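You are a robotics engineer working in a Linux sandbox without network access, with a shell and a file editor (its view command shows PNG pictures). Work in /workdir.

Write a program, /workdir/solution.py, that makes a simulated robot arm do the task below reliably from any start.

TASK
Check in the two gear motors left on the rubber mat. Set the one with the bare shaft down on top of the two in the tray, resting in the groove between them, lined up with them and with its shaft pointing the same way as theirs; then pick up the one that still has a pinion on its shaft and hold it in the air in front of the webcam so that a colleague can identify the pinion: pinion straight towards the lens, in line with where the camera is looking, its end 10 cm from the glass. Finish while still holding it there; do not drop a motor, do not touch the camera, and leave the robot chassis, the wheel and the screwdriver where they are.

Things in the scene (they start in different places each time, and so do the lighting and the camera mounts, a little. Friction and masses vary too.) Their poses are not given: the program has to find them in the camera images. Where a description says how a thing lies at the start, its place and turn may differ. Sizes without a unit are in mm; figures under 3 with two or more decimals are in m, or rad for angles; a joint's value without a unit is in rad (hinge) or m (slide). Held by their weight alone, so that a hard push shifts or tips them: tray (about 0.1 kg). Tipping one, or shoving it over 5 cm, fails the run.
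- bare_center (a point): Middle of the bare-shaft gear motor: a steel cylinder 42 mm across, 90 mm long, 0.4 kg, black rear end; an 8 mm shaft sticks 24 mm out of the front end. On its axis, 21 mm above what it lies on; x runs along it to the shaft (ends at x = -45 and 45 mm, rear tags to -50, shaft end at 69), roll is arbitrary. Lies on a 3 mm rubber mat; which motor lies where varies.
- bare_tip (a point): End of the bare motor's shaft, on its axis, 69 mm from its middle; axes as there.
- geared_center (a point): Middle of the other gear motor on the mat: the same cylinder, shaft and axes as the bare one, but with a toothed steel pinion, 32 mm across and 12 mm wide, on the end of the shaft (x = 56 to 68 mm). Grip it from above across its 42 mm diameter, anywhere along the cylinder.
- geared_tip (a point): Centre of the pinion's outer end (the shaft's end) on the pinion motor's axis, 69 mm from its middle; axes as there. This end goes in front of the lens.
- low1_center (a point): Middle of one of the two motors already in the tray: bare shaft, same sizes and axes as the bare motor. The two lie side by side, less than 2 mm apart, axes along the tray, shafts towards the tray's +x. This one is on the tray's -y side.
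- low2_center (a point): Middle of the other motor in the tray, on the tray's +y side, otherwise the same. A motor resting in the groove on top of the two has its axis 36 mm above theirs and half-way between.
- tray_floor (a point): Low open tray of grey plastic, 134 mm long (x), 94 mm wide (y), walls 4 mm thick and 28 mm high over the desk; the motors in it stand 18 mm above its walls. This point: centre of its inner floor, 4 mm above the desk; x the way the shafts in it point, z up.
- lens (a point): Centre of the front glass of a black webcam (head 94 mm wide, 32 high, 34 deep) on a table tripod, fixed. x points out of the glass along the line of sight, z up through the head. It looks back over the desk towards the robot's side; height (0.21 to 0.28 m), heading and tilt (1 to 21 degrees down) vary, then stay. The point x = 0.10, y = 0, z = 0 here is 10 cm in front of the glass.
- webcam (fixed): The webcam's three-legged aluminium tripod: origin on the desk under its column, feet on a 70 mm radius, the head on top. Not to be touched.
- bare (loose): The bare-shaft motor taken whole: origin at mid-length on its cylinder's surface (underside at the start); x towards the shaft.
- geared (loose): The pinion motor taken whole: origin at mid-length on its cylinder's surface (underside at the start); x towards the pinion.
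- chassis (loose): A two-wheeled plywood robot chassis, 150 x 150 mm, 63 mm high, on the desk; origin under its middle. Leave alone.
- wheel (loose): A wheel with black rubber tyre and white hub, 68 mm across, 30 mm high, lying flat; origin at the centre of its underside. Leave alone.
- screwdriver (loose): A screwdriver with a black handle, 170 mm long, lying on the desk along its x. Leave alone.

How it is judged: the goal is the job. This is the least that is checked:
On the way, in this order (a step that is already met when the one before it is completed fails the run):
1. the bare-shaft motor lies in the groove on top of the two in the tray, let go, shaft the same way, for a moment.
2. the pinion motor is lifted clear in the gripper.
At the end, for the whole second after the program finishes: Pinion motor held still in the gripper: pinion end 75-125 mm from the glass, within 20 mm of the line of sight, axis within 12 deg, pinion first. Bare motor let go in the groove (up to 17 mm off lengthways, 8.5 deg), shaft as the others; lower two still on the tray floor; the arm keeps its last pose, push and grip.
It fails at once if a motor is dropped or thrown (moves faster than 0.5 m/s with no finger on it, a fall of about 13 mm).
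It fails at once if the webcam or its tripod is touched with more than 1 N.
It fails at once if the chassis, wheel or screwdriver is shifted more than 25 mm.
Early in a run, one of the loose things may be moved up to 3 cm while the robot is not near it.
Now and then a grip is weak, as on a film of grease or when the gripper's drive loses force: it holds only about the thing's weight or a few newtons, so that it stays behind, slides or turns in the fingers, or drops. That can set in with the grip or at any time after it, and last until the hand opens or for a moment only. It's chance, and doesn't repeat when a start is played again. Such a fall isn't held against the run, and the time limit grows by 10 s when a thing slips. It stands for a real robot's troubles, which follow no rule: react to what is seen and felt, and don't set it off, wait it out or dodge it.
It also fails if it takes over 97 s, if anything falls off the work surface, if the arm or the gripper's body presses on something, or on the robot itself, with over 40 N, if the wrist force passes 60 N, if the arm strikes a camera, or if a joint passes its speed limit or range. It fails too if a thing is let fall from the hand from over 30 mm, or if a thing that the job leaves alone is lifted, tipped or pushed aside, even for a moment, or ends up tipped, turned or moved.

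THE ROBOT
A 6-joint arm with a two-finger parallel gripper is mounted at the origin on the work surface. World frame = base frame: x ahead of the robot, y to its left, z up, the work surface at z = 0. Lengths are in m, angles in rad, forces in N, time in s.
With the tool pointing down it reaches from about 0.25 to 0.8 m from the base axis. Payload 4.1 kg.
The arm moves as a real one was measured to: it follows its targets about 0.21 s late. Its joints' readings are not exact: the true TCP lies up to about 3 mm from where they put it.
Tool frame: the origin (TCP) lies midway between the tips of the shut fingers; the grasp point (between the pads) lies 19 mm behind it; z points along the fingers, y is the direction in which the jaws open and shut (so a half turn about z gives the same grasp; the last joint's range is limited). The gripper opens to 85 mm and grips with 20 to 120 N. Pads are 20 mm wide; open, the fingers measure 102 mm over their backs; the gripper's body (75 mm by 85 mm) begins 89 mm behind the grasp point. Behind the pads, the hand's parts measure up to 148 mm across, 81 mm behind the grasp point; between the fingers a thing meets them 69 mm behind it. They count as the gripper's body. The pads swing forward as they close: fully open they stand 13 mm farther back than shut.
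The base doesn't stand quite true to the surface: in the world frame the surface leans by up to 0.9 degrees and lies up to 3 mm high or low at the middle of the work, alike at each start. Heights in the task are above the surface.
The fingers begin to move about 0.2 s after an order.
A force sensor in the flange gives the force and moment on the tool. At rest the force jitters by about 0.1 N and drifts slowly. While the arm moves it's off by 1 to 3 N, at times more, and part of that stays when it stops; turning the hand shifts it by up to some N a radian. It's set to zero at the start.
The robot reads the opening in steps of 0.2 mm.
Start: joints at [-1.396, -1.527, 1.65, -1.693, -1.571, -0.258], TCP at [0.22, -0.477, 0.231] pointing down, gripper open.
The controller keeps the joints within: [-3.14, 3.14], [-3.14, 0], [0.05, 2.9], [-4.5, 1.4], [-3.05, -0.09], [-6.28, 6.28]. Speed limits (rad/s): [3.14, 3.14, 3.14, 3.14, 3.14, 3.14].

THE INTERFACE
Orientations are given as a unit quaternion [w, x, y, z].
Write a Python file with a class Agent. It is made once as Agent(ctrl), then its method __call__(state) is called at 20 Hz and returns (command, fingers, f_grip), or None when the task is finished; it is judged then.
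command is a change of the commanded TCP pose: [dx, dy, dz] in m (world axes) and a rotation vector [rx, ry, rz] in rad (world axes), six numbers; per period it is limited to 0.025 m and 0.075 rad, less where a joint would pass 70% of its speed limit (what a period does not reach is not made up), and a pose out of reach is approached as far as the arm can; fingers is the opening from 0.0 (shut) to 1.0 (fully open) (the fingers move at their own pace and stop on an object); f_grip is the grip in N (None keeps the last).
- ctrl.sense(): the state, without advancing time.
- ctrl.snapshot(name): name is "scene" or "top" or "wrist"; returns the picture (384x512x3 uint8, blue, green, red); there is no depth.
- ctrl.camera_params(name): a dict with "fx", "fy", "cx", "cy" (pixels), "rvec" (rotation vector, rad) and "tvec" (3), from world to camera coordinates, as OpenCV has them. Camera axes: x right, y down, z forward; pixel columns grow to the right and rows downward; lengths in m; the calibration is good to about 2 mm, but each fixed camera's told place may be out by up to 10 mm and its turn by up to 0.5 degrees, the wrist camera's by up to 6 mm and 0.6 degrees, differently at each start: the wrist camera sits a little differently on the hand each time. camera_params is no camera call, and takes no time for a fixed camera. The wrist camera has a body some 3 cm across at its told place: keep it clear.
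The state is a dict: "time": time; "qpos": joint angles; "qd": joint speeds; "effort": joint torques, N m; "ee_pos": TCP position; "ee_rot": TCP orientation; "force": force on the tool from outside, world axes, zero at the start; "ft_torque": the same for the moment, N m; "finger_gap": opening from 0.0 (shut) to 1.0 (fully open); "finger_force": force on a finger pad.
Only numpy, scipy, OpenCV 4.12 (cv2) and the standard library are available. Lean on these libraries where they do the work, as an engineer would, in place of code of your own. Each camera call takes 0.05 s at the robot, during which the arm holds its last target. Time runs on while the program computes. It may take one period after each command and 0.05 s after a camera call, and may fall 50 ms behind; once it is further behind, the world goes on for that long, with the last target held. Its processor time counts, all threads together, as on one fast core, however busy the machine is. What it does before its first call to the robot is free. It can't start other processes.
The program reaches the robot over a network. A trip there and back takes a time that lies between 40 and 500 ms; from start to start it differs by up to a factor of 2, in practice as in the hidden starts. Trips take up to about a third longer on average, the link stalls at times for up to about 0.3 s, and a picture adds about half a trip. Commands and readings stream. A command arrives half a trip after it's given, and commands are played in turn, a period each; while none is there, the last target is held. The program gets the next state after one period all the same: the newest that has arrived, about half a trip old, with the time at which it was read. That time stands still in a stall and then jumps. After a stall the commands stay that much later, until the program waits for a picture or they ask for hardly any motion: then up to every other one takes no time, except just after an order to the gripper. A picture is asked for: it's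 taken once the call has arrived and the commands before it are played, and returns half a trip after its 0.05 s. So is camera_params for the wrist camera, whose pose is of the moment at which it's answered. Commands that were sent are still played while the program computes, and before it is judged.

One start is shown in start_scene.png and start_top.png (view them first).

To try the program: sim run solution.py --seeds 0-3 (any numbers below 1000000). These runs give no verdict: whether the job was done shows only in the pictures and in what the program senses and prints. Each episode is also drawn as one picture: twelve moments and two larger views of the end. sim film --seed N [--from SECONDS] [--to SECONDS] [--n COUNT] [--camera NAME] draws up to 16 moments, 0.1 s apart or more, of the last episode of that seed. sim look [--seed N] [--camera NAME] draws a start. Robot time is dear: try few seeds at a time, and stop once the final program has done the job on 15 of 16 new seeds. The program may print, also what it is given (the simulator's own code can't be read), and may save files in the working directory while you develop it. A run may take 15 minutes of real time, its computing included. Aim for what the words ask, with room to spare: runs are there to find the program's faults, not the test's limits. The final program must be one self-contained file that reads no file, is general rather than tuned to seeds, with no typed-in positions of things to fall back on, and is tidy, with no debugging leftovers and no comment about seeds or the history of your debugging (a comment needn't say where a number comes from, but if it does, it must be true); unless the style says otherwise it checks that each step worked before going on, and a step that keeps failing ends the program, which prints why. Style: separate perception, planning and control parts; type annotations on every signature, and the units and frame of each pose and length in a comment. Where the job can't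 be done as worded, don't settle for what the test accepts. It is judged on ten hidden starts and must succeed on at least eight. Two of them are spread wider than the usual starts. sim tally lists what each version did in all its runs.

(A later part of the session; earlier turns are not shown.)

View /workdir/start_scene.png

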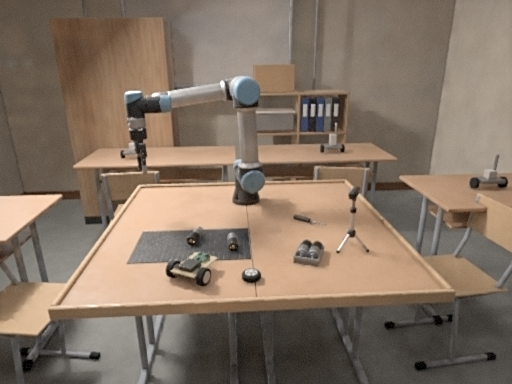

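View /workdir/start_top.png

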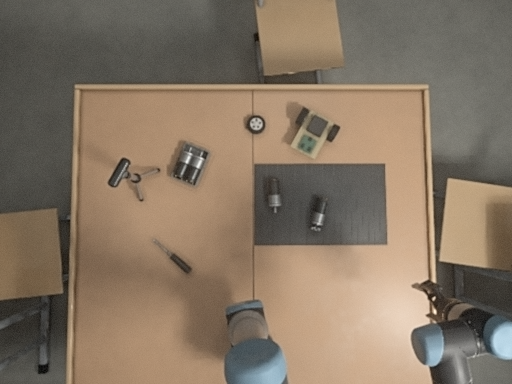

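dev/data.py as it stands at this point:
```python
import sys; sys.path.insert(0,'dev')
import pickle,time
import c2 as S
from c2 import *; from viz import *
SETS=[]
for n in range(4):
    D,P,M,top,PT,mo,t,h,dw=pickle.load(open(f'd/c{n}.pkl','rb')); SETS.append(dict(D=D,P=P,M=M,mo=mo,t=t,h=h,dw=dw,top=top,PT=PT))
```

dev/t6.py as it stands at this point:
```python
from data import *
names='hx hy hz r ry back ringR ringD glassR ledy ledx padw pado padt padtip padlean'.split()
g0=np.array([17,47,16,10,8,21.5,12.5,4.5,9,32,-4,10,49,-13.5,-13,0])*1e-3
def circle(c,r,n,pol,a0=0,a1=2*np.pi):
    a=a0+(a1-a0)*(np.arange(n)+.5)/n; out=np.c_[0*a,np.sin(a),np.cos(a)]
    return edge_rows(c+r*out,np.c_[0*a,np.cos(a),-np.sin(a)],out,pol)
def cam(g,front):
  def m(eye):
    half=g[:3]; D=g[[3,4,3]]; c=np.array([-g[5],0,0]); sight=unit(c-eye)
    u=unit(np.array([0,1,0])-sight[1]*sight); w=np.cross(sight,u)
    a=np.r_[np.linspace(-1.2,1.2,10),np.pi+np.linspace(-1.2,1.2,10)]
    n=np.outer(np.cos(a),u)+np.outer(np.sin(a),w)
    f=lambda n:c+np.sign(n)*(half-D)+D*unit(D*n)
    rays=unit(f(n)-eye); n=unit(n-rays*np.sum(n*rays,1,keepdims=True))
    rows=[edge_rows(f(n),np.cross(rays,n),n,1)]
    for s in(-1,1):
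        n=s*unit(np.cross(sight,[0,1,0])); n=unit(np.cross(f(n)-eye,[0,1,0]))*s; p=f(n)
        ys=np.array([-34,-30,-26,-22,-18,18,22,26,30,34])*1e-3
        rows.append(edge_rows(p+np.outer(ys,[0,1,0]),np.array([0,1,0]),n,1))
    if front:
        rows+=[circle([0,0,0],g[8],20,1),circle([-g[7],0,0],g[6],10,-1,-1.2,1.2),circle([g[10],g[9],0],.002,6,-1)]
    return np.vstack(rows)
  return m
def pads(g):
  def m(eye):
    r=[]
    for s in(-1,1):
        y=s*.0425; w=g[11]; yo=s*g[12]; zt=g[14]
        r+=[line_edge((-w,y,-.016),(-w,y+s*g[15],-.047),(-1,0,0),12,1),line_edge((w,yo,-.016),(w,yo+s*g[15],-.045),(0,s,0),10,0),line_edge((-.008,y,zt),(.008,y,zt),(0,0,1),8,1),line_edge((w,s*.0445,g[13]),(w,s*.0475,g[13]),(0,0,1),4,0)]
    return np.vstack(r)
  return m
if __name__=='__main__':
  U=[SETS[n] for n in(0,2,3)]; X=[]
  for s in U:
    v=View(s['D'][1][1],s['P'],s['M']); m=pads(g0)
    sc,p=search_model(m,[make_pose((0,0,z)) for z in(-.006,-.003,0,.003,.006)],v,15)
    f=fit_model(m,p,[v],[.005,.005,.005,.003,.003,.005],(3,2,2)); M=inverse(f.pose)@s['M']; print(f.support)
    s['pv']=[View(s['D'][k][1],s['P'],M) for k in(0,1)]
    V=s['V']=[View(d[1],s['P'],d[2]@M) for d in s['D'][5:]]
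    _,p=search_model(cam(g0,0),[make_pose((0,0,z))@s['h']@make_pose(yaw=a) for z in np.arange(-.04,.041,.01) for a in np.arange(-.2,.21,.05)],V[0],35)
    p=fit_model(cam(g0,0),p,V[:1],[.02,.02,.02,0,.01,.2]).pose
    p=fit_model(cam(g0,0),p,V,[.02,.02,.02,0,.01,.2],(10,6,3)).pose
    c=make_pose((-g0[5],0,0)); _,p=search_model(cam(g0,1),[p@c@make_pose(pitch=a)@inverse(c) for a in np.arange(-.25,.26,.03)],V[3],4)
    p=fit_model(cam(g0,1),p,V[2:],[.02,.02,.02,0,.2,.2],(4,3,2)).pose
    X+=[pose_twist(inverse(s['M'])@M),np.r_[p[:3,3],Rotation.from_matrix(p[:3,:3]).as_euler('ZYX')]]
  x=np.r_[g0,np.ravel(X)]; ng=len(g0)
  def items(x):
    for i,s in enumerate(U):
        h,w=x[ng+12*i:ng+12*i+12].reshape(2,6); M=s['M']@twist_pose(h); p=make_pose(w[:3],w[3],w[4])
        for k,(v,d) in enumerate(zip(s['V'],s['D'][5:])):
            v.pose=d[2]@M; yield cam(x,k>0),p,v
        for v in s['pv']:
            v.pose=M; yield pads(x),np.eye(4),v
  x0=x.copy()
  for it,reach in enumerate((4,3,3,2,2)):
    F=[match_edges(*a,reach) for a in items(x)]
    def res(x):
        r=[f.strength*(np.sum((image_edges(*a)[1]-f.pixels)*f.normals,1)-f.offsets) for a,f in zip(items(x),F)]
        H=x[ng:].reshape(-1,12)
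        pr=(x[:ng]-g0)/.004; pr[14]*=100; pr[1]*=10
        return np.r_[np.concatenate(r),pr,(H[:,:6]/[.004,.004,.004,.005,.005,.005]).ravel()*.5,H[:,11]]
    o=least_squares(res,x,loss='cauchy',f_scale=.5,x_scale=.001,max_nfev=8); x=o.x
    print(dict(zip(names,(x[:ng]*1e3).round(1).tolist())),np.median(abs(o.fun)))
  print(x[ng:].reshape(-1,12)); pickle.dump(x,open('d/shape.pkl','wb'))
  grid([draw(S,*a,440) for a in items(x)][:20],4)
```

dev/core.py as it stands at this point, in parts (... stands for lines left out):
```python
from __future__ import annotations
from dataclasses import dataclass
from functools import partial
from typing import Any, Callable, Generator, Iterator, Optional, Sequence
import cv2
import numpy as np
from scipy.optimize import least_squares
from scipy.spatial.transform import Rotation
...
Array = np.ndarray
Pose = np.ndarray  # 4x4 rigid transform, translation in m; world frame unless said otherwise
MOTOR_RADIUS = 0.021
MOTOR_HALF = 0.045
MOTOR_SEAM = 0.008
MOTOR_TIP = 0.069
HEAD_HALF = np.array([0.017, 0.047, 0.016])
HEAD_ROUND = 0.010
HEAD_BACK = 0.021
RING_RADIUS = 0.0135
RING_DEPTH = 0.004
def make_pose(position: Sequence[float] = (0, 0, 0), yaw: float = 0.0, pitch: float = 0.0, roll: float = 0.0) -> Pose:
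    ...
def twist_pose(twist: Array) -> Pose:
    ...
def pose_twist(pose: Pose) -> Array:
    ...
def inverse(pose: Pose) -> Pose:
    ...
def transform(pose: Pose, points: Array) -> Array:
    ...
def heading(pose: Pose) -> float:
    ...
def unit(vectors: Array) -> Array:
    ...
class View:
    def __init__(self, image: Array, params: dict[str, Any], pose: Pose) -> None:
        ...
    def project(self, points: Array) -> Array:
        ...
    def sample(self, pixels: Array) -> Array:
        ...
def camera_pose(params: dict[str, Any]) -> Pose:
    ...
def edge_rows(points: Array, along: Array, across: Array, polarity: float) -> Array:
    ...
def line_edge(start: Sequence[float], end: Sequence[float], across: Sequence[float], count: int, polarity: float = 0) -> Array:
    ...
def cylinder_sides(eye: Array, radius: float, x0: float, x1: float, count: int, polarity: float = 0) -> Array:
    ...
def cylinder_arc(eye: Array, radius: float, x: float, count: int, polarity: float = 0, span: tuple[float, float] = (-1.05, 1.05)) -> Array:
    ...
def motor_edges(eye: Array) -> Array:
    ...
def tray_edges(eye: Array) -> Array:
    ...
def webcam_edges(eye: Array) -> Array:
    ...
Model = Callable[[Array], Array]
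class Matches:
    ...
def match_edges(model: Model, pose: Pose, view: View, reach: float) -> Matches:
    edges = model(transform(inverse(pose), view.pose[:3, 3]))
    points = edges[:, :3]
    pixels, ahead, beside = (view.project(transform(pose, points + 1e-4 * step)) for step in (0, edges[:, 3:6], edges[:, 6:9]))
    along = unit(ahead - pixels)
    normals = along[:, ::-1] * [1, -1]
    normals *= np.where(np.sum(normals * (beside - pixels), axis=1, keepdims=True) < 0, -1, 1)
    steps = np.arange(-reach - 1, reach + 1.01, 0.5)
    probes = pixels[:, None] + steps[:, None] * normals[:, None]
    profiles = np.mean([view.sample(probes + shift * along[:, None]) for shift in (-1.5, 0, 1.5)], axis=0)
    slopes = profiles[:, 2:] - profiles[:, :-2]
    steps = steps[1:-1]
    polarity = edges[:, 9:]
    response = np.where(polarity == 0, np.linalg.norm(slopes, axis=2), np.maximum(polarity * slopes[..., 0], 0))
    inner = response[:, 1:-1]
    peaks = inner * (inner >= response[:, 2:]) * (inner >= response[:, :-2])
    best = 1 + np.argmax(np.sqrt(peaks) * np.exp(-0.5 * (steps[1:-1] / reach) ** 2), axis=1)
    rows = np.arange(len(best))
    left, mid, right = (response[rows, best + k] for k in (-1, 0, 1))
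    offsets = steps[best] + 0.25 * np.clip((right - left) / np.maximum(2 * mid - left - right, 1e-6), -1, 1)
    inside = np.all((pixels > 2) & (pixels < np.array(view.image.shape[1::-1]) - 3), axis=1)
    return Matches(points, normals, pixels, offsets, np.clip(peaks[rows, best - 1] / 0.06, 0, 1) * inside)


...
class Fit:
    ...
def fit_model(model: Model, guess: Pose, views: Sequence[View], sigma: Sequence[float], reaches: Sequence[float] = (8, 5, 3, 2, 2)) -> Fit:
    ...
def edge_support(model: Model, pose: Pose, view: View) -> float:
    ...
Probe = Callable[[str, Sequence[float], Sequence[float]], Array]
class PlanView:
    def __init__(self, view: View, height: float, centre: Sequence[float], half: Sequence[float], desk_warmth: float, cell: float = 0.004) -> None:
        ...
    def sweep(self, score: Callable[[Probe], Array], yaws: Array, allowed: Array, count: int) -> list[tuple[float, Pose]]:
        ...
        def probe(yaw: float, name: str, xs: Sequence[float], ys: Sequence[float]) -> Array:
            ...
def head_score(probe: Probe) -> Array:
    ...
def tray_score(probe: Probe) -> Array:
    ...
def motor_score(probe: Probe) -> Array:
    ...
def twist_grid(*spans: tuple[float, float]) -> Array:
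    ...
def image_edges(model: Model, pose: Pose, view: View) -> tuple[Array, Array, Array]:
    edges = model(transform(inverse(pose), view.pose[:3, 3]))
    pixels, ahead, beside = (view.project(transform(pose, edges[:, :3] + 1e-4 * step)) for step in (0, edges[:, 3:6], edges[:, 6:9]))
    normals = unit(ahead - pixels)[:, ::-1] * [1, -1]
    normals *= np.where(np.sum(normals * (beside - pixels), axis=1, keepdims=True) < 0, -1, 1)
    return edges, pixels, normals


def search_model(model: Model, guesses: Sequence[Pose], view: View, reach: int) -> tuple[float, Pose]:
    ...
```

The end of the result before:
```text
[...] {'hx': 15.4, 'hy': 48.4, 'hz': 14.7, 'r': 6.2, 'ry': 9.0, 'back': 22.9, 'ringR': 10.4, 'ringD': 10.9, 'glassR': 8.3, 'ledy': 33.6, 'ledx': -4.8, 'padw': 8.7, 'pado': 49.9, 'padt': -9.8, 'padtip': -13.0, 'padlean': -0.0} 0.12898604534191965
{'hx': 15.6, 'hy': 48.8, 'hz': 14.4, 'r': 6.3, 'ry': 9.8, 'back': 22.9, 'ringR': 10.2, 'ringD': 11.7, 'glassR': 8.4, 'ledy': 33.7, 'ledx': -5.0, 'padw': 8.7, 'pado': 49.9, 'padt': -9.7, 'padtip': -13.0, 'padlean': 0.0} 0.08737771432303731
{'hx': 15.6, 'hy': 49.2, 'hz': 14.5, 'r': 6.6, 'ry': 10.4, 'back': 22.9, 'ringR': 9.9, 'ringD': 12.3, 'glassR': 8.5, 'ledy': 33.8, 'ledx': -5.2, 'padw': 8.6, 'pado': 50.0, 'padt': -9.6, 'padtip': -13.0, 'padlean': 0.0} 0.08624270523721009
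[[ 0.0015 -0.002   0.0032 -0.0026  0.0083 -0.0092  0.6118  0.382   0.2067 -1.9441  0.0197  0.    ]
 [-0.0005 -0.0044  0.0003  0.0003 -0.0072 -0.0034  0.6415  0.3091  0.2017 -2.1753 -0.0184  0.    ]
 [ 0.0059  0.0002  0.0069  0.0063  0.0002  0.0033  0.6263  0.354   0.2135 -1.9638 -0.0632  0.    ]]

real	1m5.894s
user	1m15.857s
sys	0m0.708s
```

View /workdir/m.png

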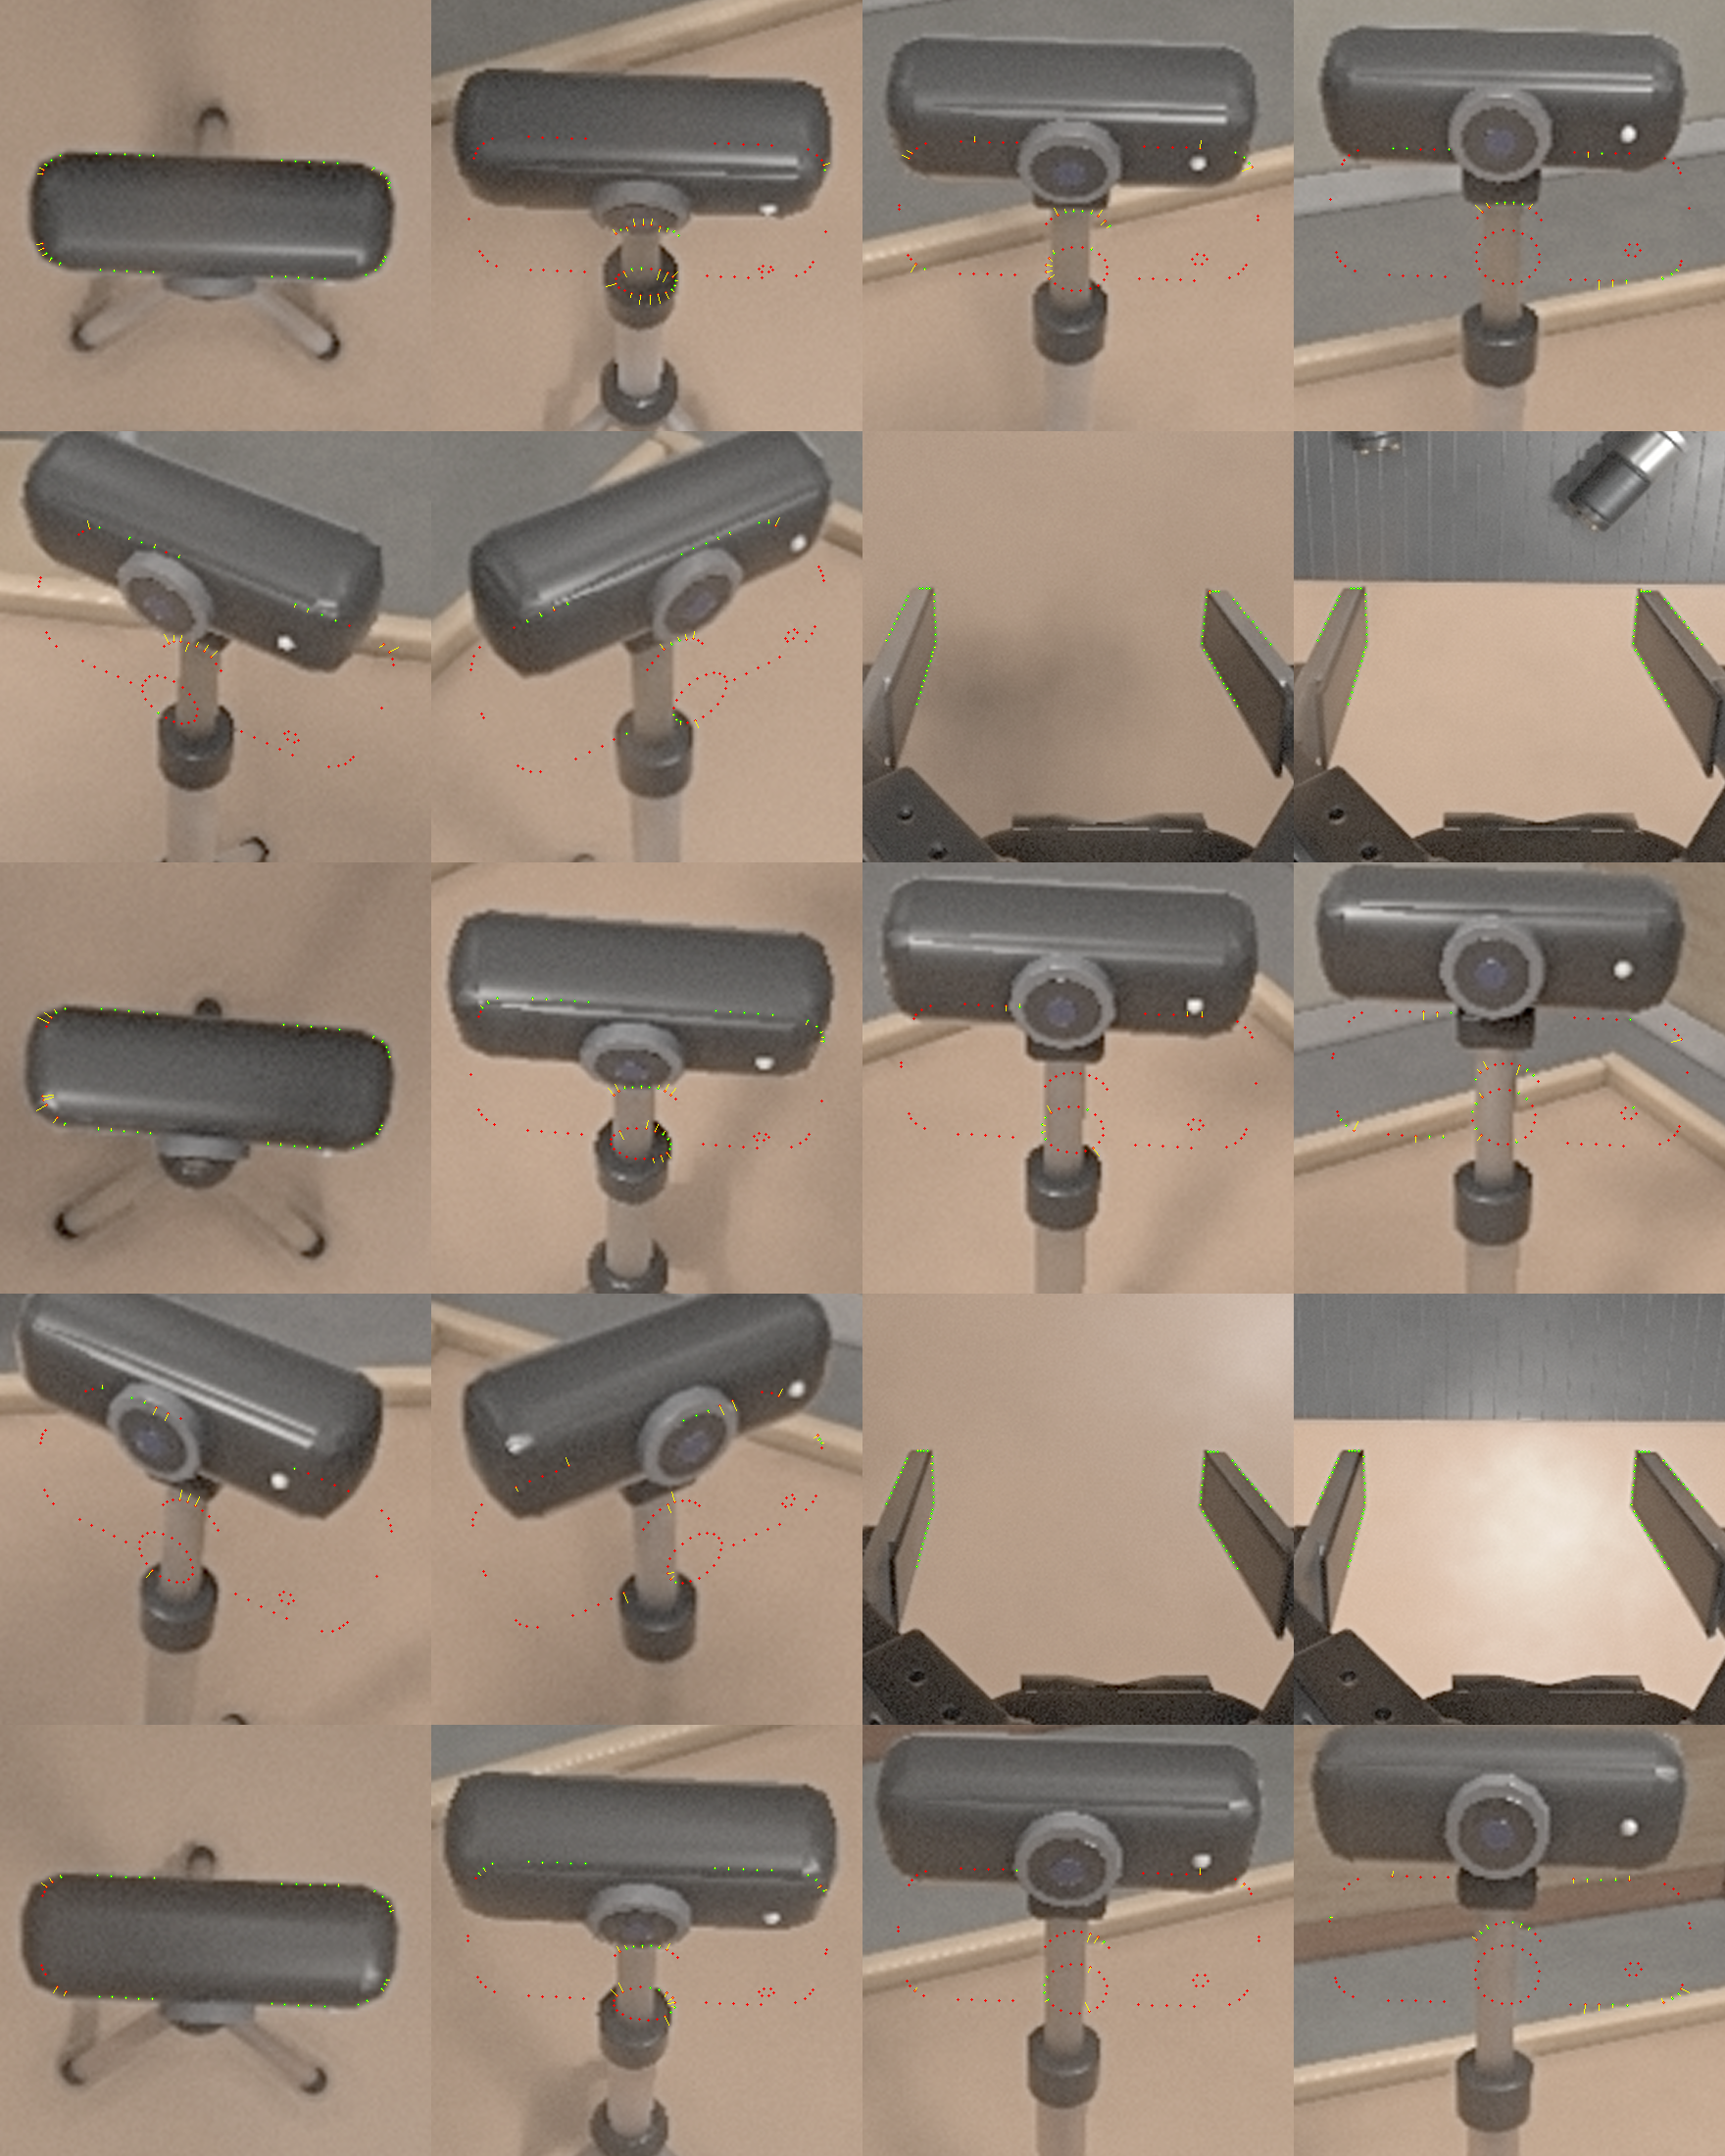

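```bash
cd /workdir; python3 - <<'E'
s=open('dev/t6.py').read()
s=s.replace("[17,47,16,10,8,21.5,12.5,4.5,9,32,-4,10,49,-13.5,-13,0]","[14.5,47,16,7,8,19.5,12.5,5,9,32,-4,9,49.5,-11,-13,0]")
s=s.replace("    p=fit_model(cam(g0,0),p,V,[.02,.02,.02,0,.01,.2],(10,6,3)).pose\n","""    ray=unit(p[:3,3]-V[0].pose[:3,3]); sc,p=search_model(cam(g0,0),[make_pose(ray*d)@p for d in np.arange(-.05,.05,.003)],V[2],4)
    p=fit_model(cam(g0,0),p,V,[.02,.02,.02,0,.01,.2],(6,4,3)).pose; print(sc)
""").replace("pr[1]*=10","pr[1]*=1").replace("(4,3,3,2,2)):","(4,3,2,2)):")
open('dev/t6.py','w').write(s)
E
time python3 dev/t6.py
```

View /workdir/m.png

```text
1.0
0.25299728085701645
1.0
0.2824998352909461
1.0
0.25617043108504733
{'hx': 14.4, 'hy': 44.2, 'hz': 16.1, 'r': 7.2, 'ry': 9.7, 'back': 20.0, 'ringR': 11.7, 'ringD': 6.2, 'glassR': 9.5, 'ledy': 31.6, 'ledx': -4.2, 'padw': 8.8, 'pado': 49.7, 'padt': -10.7, 'padtip': -13.0, 'padlean': -0.0} 0.2769703051058783
{'hx': 14.1, 'hy': 44.4, 'hz': 14.9, 'r': 8.5, 'ry': 9.1, 'back': 19.4, 'ringR': 12.2, 'ringD': 5.2, 'glassR': 9.2, 'ledy': 31.4, 'ledx': -4.1, 'padw': 8.7, 'pado': 49.9, 'padt': -9.7, 'padtip': -13.0, 'padlean': 0.2} 0.2295704283984013
{'hx': 14.1, 'hy': 44.9, 'hz': 14.2, 'r': 8.7, 'ry': 9.2, 'back': 19.0, 'ringR': 12.4, 'ringD': 4.9, 'glassR': 9.3, 'ledy': 31.5, 'ledx': -4.2, 'padw': 8.8, 'pado': 49.7, 'padt': -10.4, 'padtip': -13.0, 'padlean': 0.1} 0.23911495325535953
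{'hx': 14.1, 'hy': 45.0, 'hz': 14.3, 'r': 9.1, 'ry': 9.0, 'back': 19.3, 'ringR': 12.3, 'ringD': 4.7, 'glassR': 9.1, 'ledy': 31.4, 'ledx': -4.2, 'padw': 8.7, 'pado': 49.9, 'padt': -9.8, 'padtip': -13.0, 'padlean': 0.2} 0.235415067963251
[[ 0.003  -0.0045  0.0036 -0.0156  0.0019 -0.0035  0.6098  0.3819  0.2393 -1.9595  0.1466 -0.    ]
 [-0.0007 -0.0062  0.0009 -0.0091 -0.0048  0.0006  0.6373  0.3073  0.2429 -2.1835  0.069  -0.    ]
 [ 0.0045 -0.0008  0.0075  0.0012  0.0078  0.002   0.6235  0.3536  0.252  -1.9648  0.1067  0.    ]]

real	0m42.907s
user	0m48.873s
sys	0m0.652s
```

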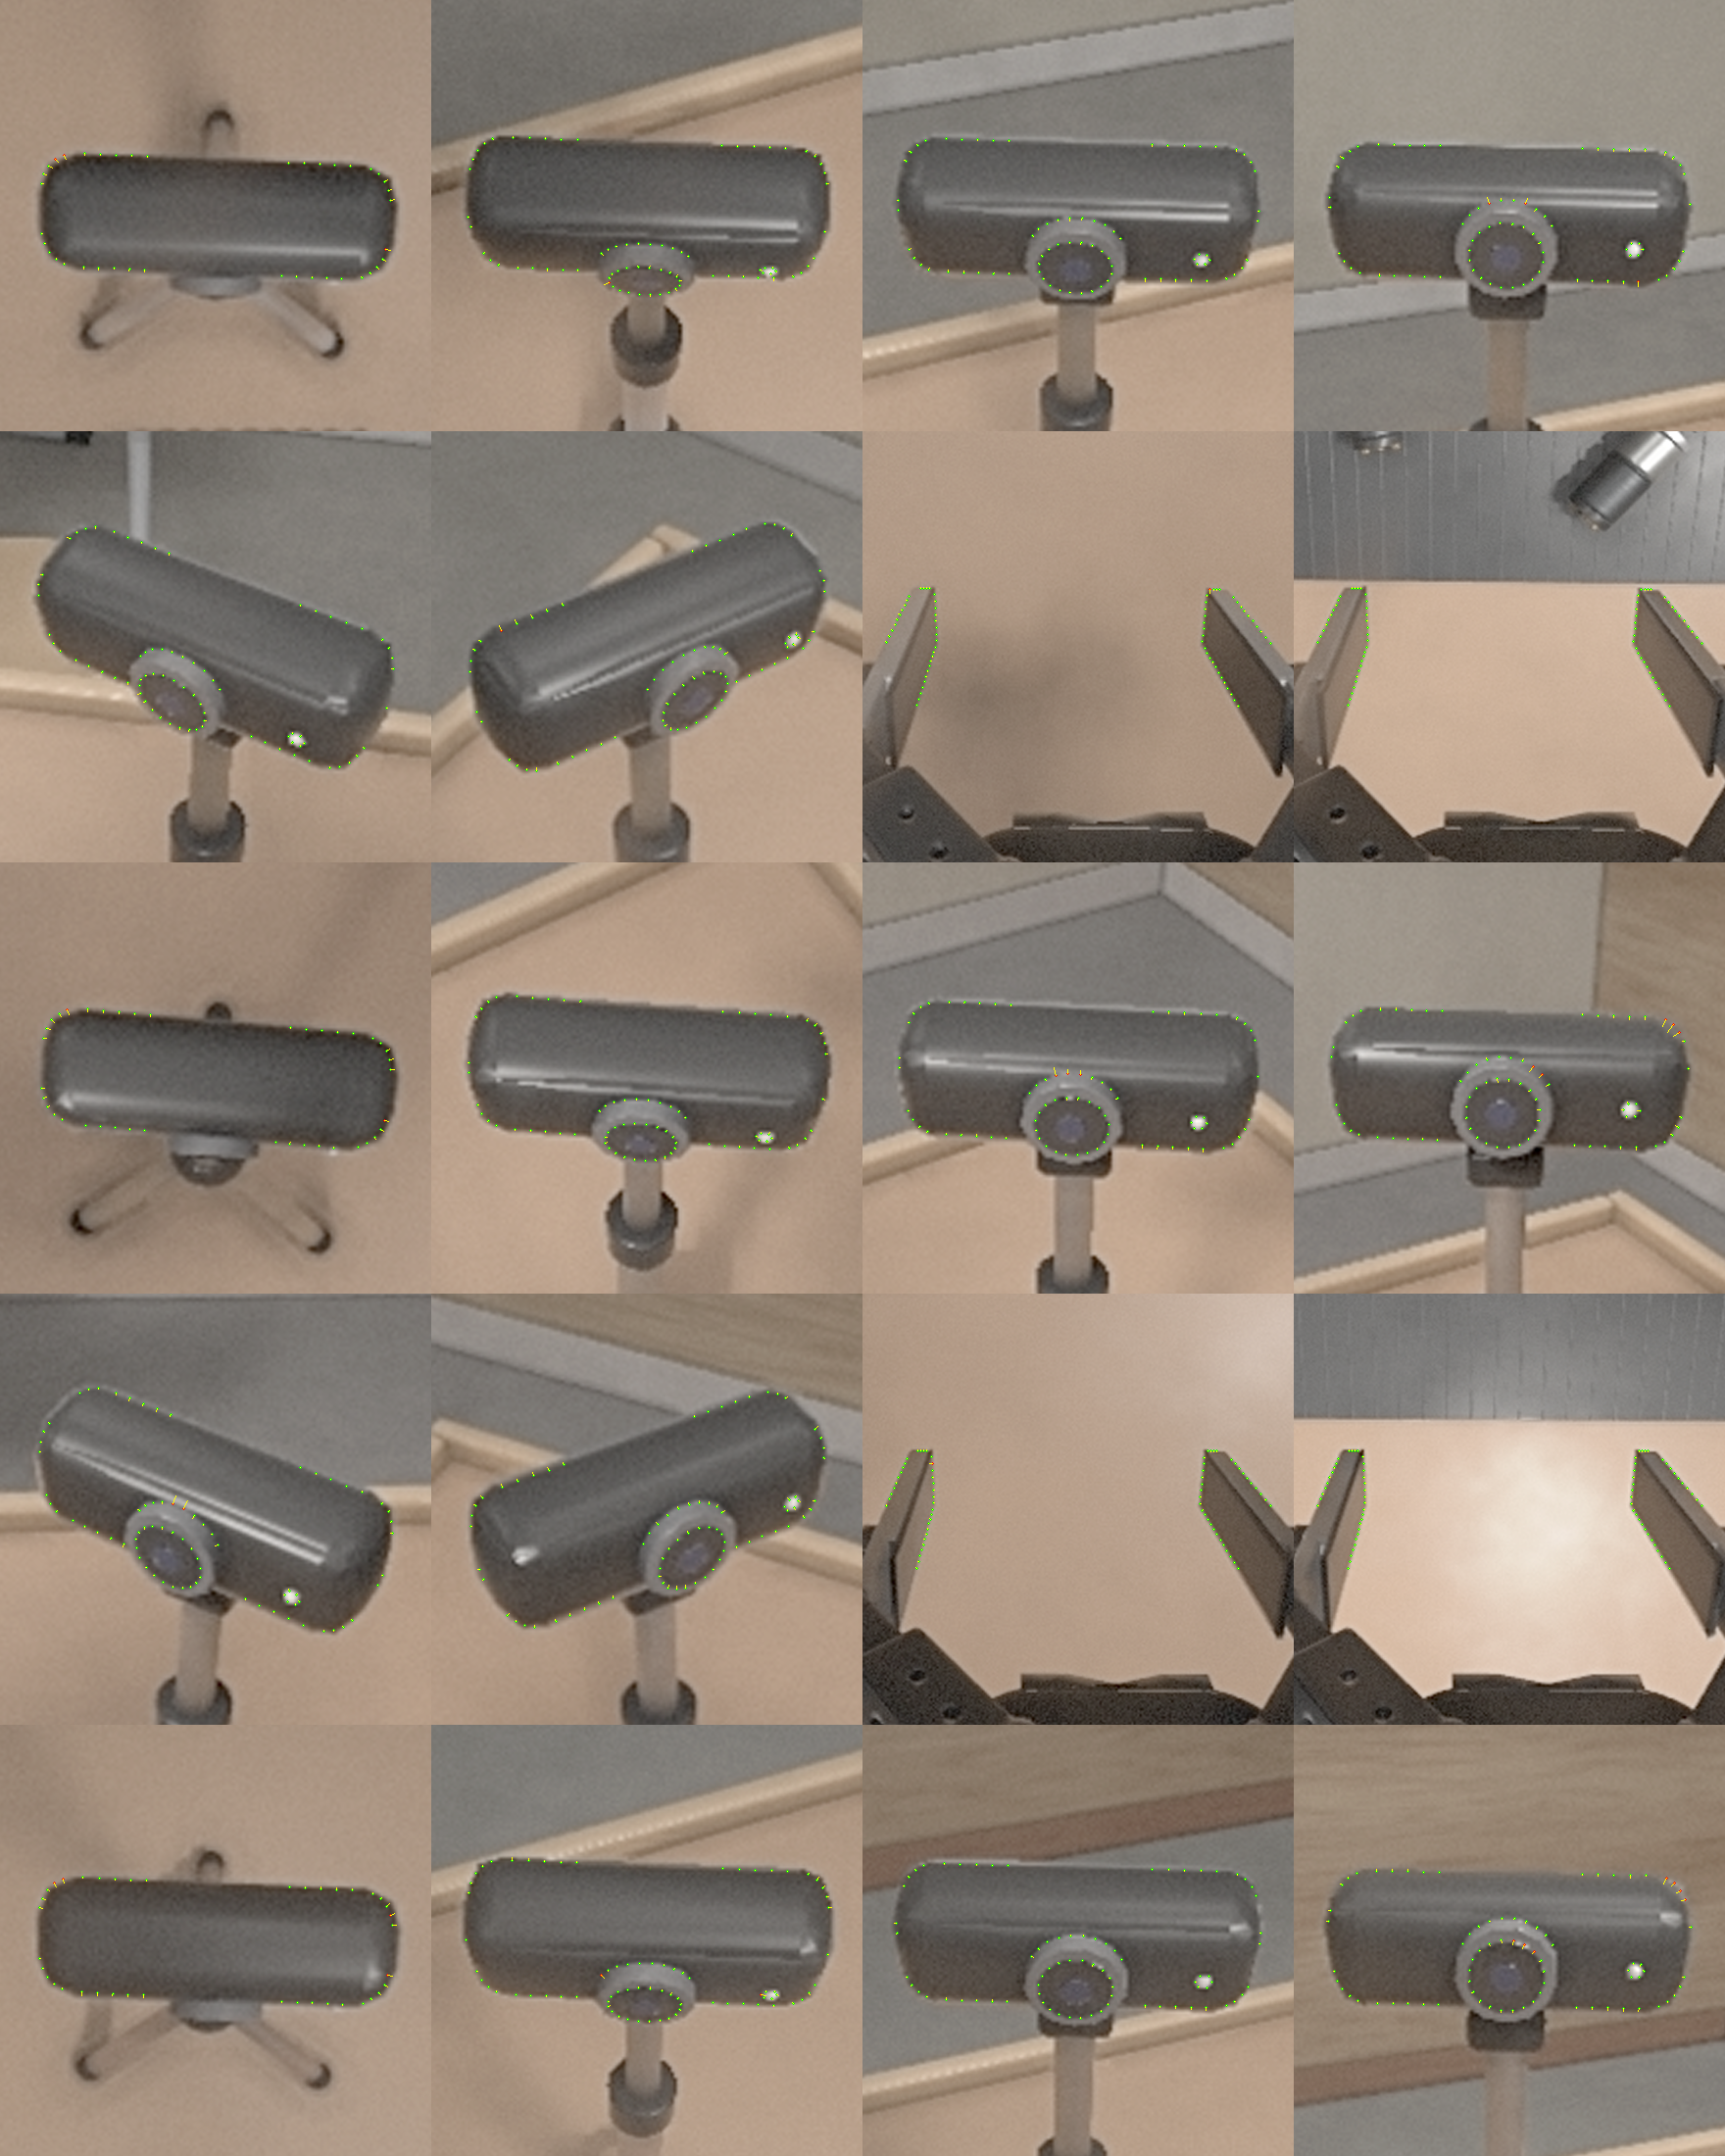

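```bash
cd /workdir; python3 - <<'E'
s=open('dev/core.py').read()
a=s.index("    edges = model(transform(inverse(pose), view.pose[:3, 3]))\n    points"); b=s.index("    steps = np.arange(-reach")
s=s[:a]+"    edges, pixels, normals = image_edges(model, pose, view)\n    points, along = edges[:, :3], normals[:, ::-1] * [1, -1]\n"+s[b:]
s=s.replace("    slopes = profiles[:, 2:] - profiles[:, :-2]\n","    profiles[..., 0] = np.exp(profiles[..., 0]) / np.exp(profiles[..., 0]).mean(axis=1, keepdims=True)\n    slopes = profiles[:, 2:] - profiles[:, :-2]\n")
open('dev/core.py','w').write(s)
s=open('dev/t6.py').read()
s=s.replace("padlean'","padlean gap padx headz ledz'").replace("[14.5,47,16,7,8,19.5,12.5,5,9,32,-4,9,49.5,-11,-13,0]","[14.3,45.5,14.7,9,9,19.3,12.3,4.7,9.1,31.4,-4.2,9,49.9,-10.5,-13,0,42.5,0,0,0]")
s=s.replace("y=s*.0425","y=s*g[16]").replace("    return np.vstack(r)\n","    return np.vstack(r)+np.r_[g[17],np.zeros(9)]\n").replace("c=np.array([-g[5],0,0]); sight","c=np.array([-g[5],0,g[18]]); sight").replace("[g[10],g[9],0]","[g[10],g[9],g[19]]")
s=s.replace("(4,3,2,2)):","(4,3,2,2,2)):").replace("max_nfev=8","max_nfev=12").replace("    def res(x):\n","""    def res(x):
""").replace("r=[f.strength*(np.sum((image_edges(*a)[1]-f.pixels)*f.normals,1)-f.offsets) for a,f in zip(items(x),F)]","""r=[]
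        for j,(a,f) in enumerate(zip(items(x),F)):
            e=f.strength*(np.sum((image_edges(*a)[1]-f.pixels)*f.normals,1)-f.offsets)
            if j%8<6:
                A=f.normals*f.strength[:,None]; t=np.linalg.solve(A.T@A+.3*np.eye(2),A.T@np.clip(e,-3,3)); e=np.r_[e-A@t,t*.5]
            r.append(e)""")
open('dev/t6.py','w').write(s)
E
cat dev/core.py dev/mid.py > dev/c2.py; time python3 dev/t6.py
cat > dev/t7.py <<'E'
from data import *
import t6
x=pickle.load(open('d/shape.pkl','rb')); I=[]; J=[]
for s in SETS:
    v=View(s['D'][1][1],s['P'],s['M']); m=t6.pads(x)
    sc,p=search_model(m,[make_pose((0,0,z)) for z in(-.006,-.003,0,.003,.006)],v,15)
    f=fit_model(m,p,[v],[.005,.005,.005,.003,.003,.005],(3,2,2)); M=s['MM']=inverse(f.pose)@s['M']; print(f.support,pose_twist(inverse(s['M'])@M))
    for k in (0,1):
        d=s['D'][2+k]; v=View(d[1],s['P'],d[2]@M)
        sc,p=search_model(motor_edges,[s['mo'][k]@make_pose(yaw=a) for a in np.arange(-.4,.41,.04)],v,20)
        f=fit_model(motor_edges,p,[v],[.01,.01,.004,0,0,.1],(3,2,2)); print(round(sc,2),f.pose[:3,3],round(f.support,2))
        I.append(draw(S,motor_edges,f.pose,v,440,30))
        X,A=np.meshgrid(np.arange(-.06,.08,.0001),np.arange(-.025,.025,.0001)); pts=np.dstack([X,A,np.sqrt(np.maximum(.021**2-A**2,0))])
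        u=cv2.remap((255*(v.image/255.)**.7).astype('u1'),v.project(transform(f.pose,pts)).astype('f4'),None,cv2.INTER_CUBIC)[::3].copy()
        for t in range(0,1400,100): cv2.line(u,(t,0),(t,20 if t!=600 else 50),(0,255,0))
        J.append(u)
grid(I,4); grid(J,1,'m2.png')
E
python3 dev/t7.py
```

View /workdir/m.png

View /workdir/m2.png

```text
1.0
0.7603538316208869
1.0
0.757915354007855
1.0
0.7584966393653303
{'hx': 14.5, 'hy': 46.2, 'hz': 15.0, 'r': 9.6, 'ry': 9.9, 'back': 19.7, 'ringR': 12.6, 'ringD': 4.4, 'glassR': 9.4, 'ledy': 32.0, 'ledx': -3.9, 'padw': 9.1, 'pado': 51.0, 'padt': -10.1, 'padtip': -13.0, 'padlean': 0.0, 'gap': 43.3, 'padx': -0.7, 'headz': 0.4, 'ledz': 0.5} 0.1924362003561983
{'hx': 14.5, 'hy': 46.3, 'hz': 15.1, 'r': 9.7, 'ry': 9.9, 'back': 19.6, 'ringR': 12.7, 'ringD': 4.4, 'glassR': 9.4, 'ledy': 32.1, 'ledx': -3.9, 'padw': 9.1, 'pado': 51.1, 'padt': -10.1, 'padtip': -13.0, 'padlean': 0.0, 'gap': 43.4, 'padx': -0.7, 'headz': 0.5, 'ledz': 0.6} 0.18615663493110224
{'hx': 14.5, 'hy': 46.3, 'hz': 15.1, 'r': 9.8, 'ry': 10.0, 'back': 19.6, 'ringR': 12.7, 'ringD': 4.4, 'glassR': 9.4, 'ledy': 32.1, 'ledx': -3.9, 'padw': 9.1, 'pado': 51.1, 'padt': -10.1, 'padtip': -13.0, 'padlean': -0.0, 'gap': 43.4, 'padx': -0.7, 'headz': 0.5, 'ledz': 0.6} 0.18585694109847312
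{'hx': 14.5, 'hy': 46.3, 'hz': 15.1, 'r': 9.8, 'ry': 10.0, 'back': 19.6, 'ringR': 12.7, 'ringD': 4.4, 'glassR': 9.4, 'ledy': 32.1, 'ledx': -3.9, 'padw': 9.1, 'pado': 51.1, 'padt': -10.1, 'padtip': -13.0, 'padlean': 0.0, 'gap': 43.4, 'padx': -0.6, 'headz': 0.5, 'ledz': 0.5} 0.18542563176304505
{'hx': 14.5, 'hy': 46.3, 'hz': 15.1, 'r': 9.8, 'ry': 10.0, 'back': 19.6, 'ringR': 12.7, 'ringD': 4.4, 'glassR': 9.4, 'ledy': 32.1, 'ledx': -3.9, 'padw': 9.1, 'pado': 51.0, 'padt': -10.1, 'padtip': -13.0, 'padlean': -0.0, 'gap': 43.4, 'padx': -0.6, 'headz': 0.5, 'ledz': 0.5} 0.1857796563327412
[[ 0.0017 -0.0024 -0.0011 -0.0042  0.0058 -0.0095  0.6097  0.3835  0.2405 -1.9504  0.1344  0.    ]
 [-0.0012 -0.0038 -0.0042  0.0038 -0.0053 -0.0049  0.6374  0.3094  0.2443 -2.1763  0.0577  0.    ]
 [ 0.0032  0.0008  0.0029  0.0095  0.0121 -0.002   0.6237  0.3551  0.2534 -1.958   0.0911  0.    ]]
1.0 [ 0.0028 -0.0017 -0.0016 -0.0004  0.0012 -0.0054]
0.43 [ 0.4595 -0.3467  0.0218] 0.74
0.43 [ 0.5245 -0.1472  0.0193] 0.7
1.0 [-0.     -0.0011  0.0012  0.0001 -0.0002  0.0037]
0.43 [ 0.4284 -0.0759  0.0208] 0.68
0.43 [ 0.4517 -0.3376  0.0205] 0.74
1.0 [-0.001  -0.0046 -0.0041  0.     -0.0062 -0.0024]
0.5 [ 0.5787 -0.3106  0.02  ] 0.78
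0.44 [ 0.5657 -0.2048  0.0185] 0.69
1.0 [ 0.0057 -0.0008  0.0031  0.0004  0.0001  0.0007]
0.46 [ 0.4849 -0.3412  0.0225] 0.68
0.55 [ 0.4998 -0.1882  0.0202] 0.86

real	1m0.059s
user	1m7.667s
sys	0m0.775s
```

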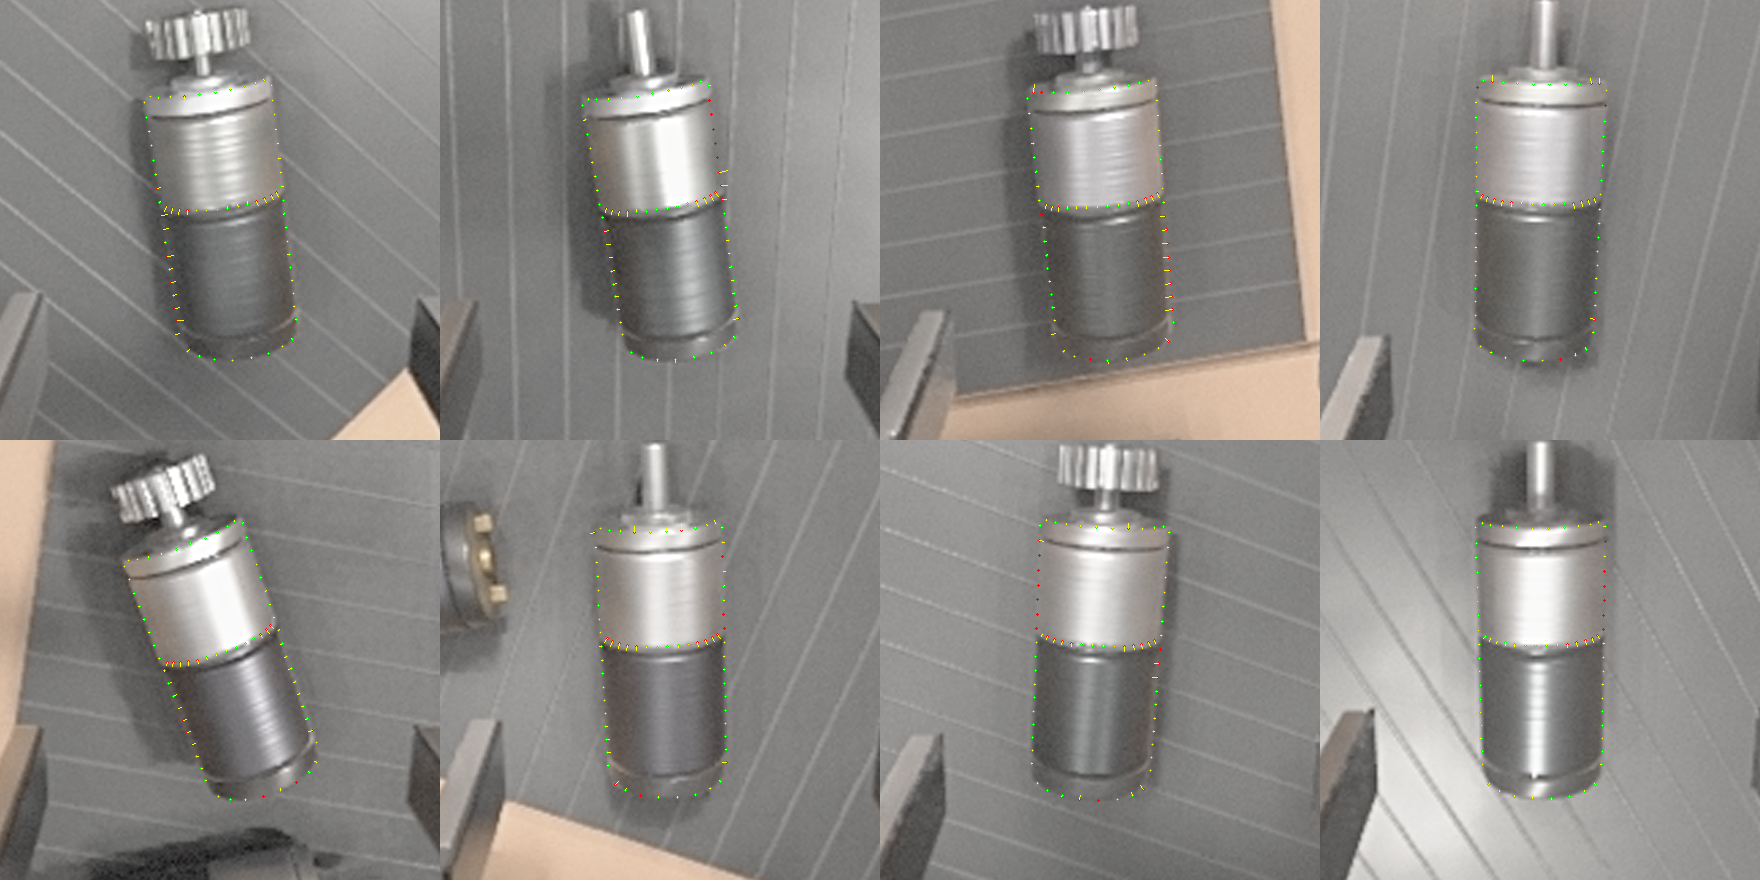

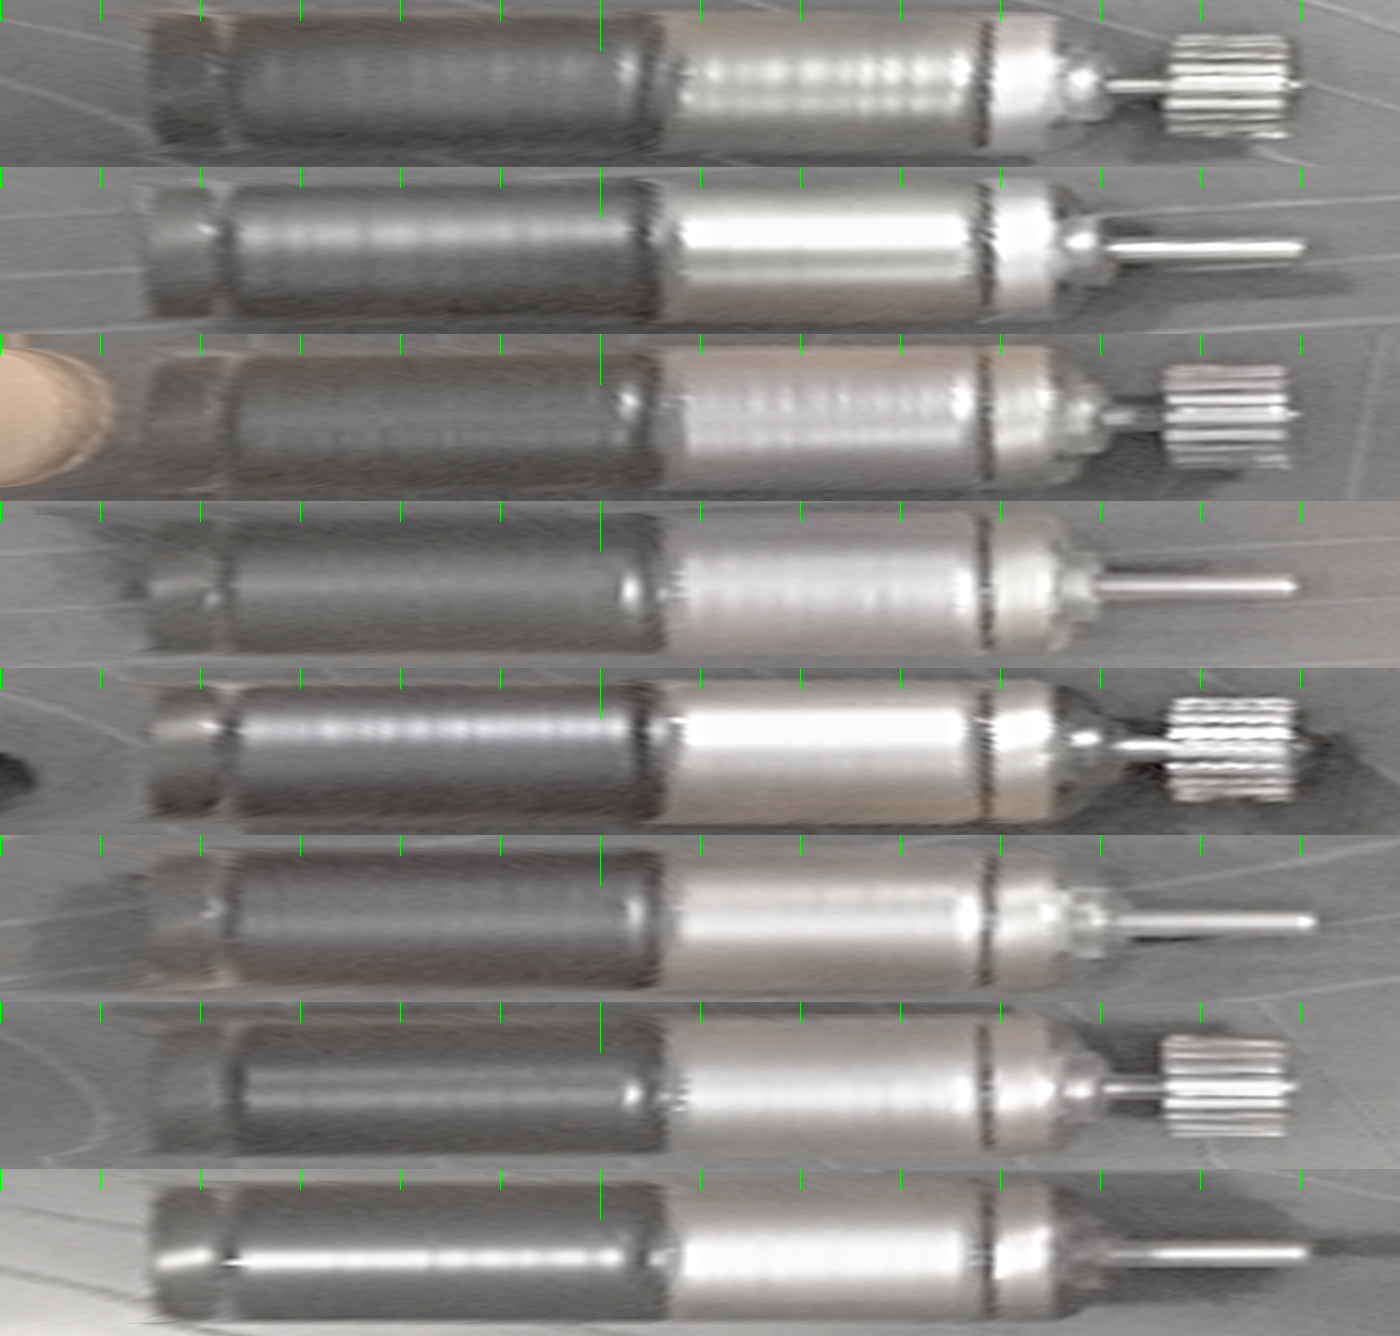

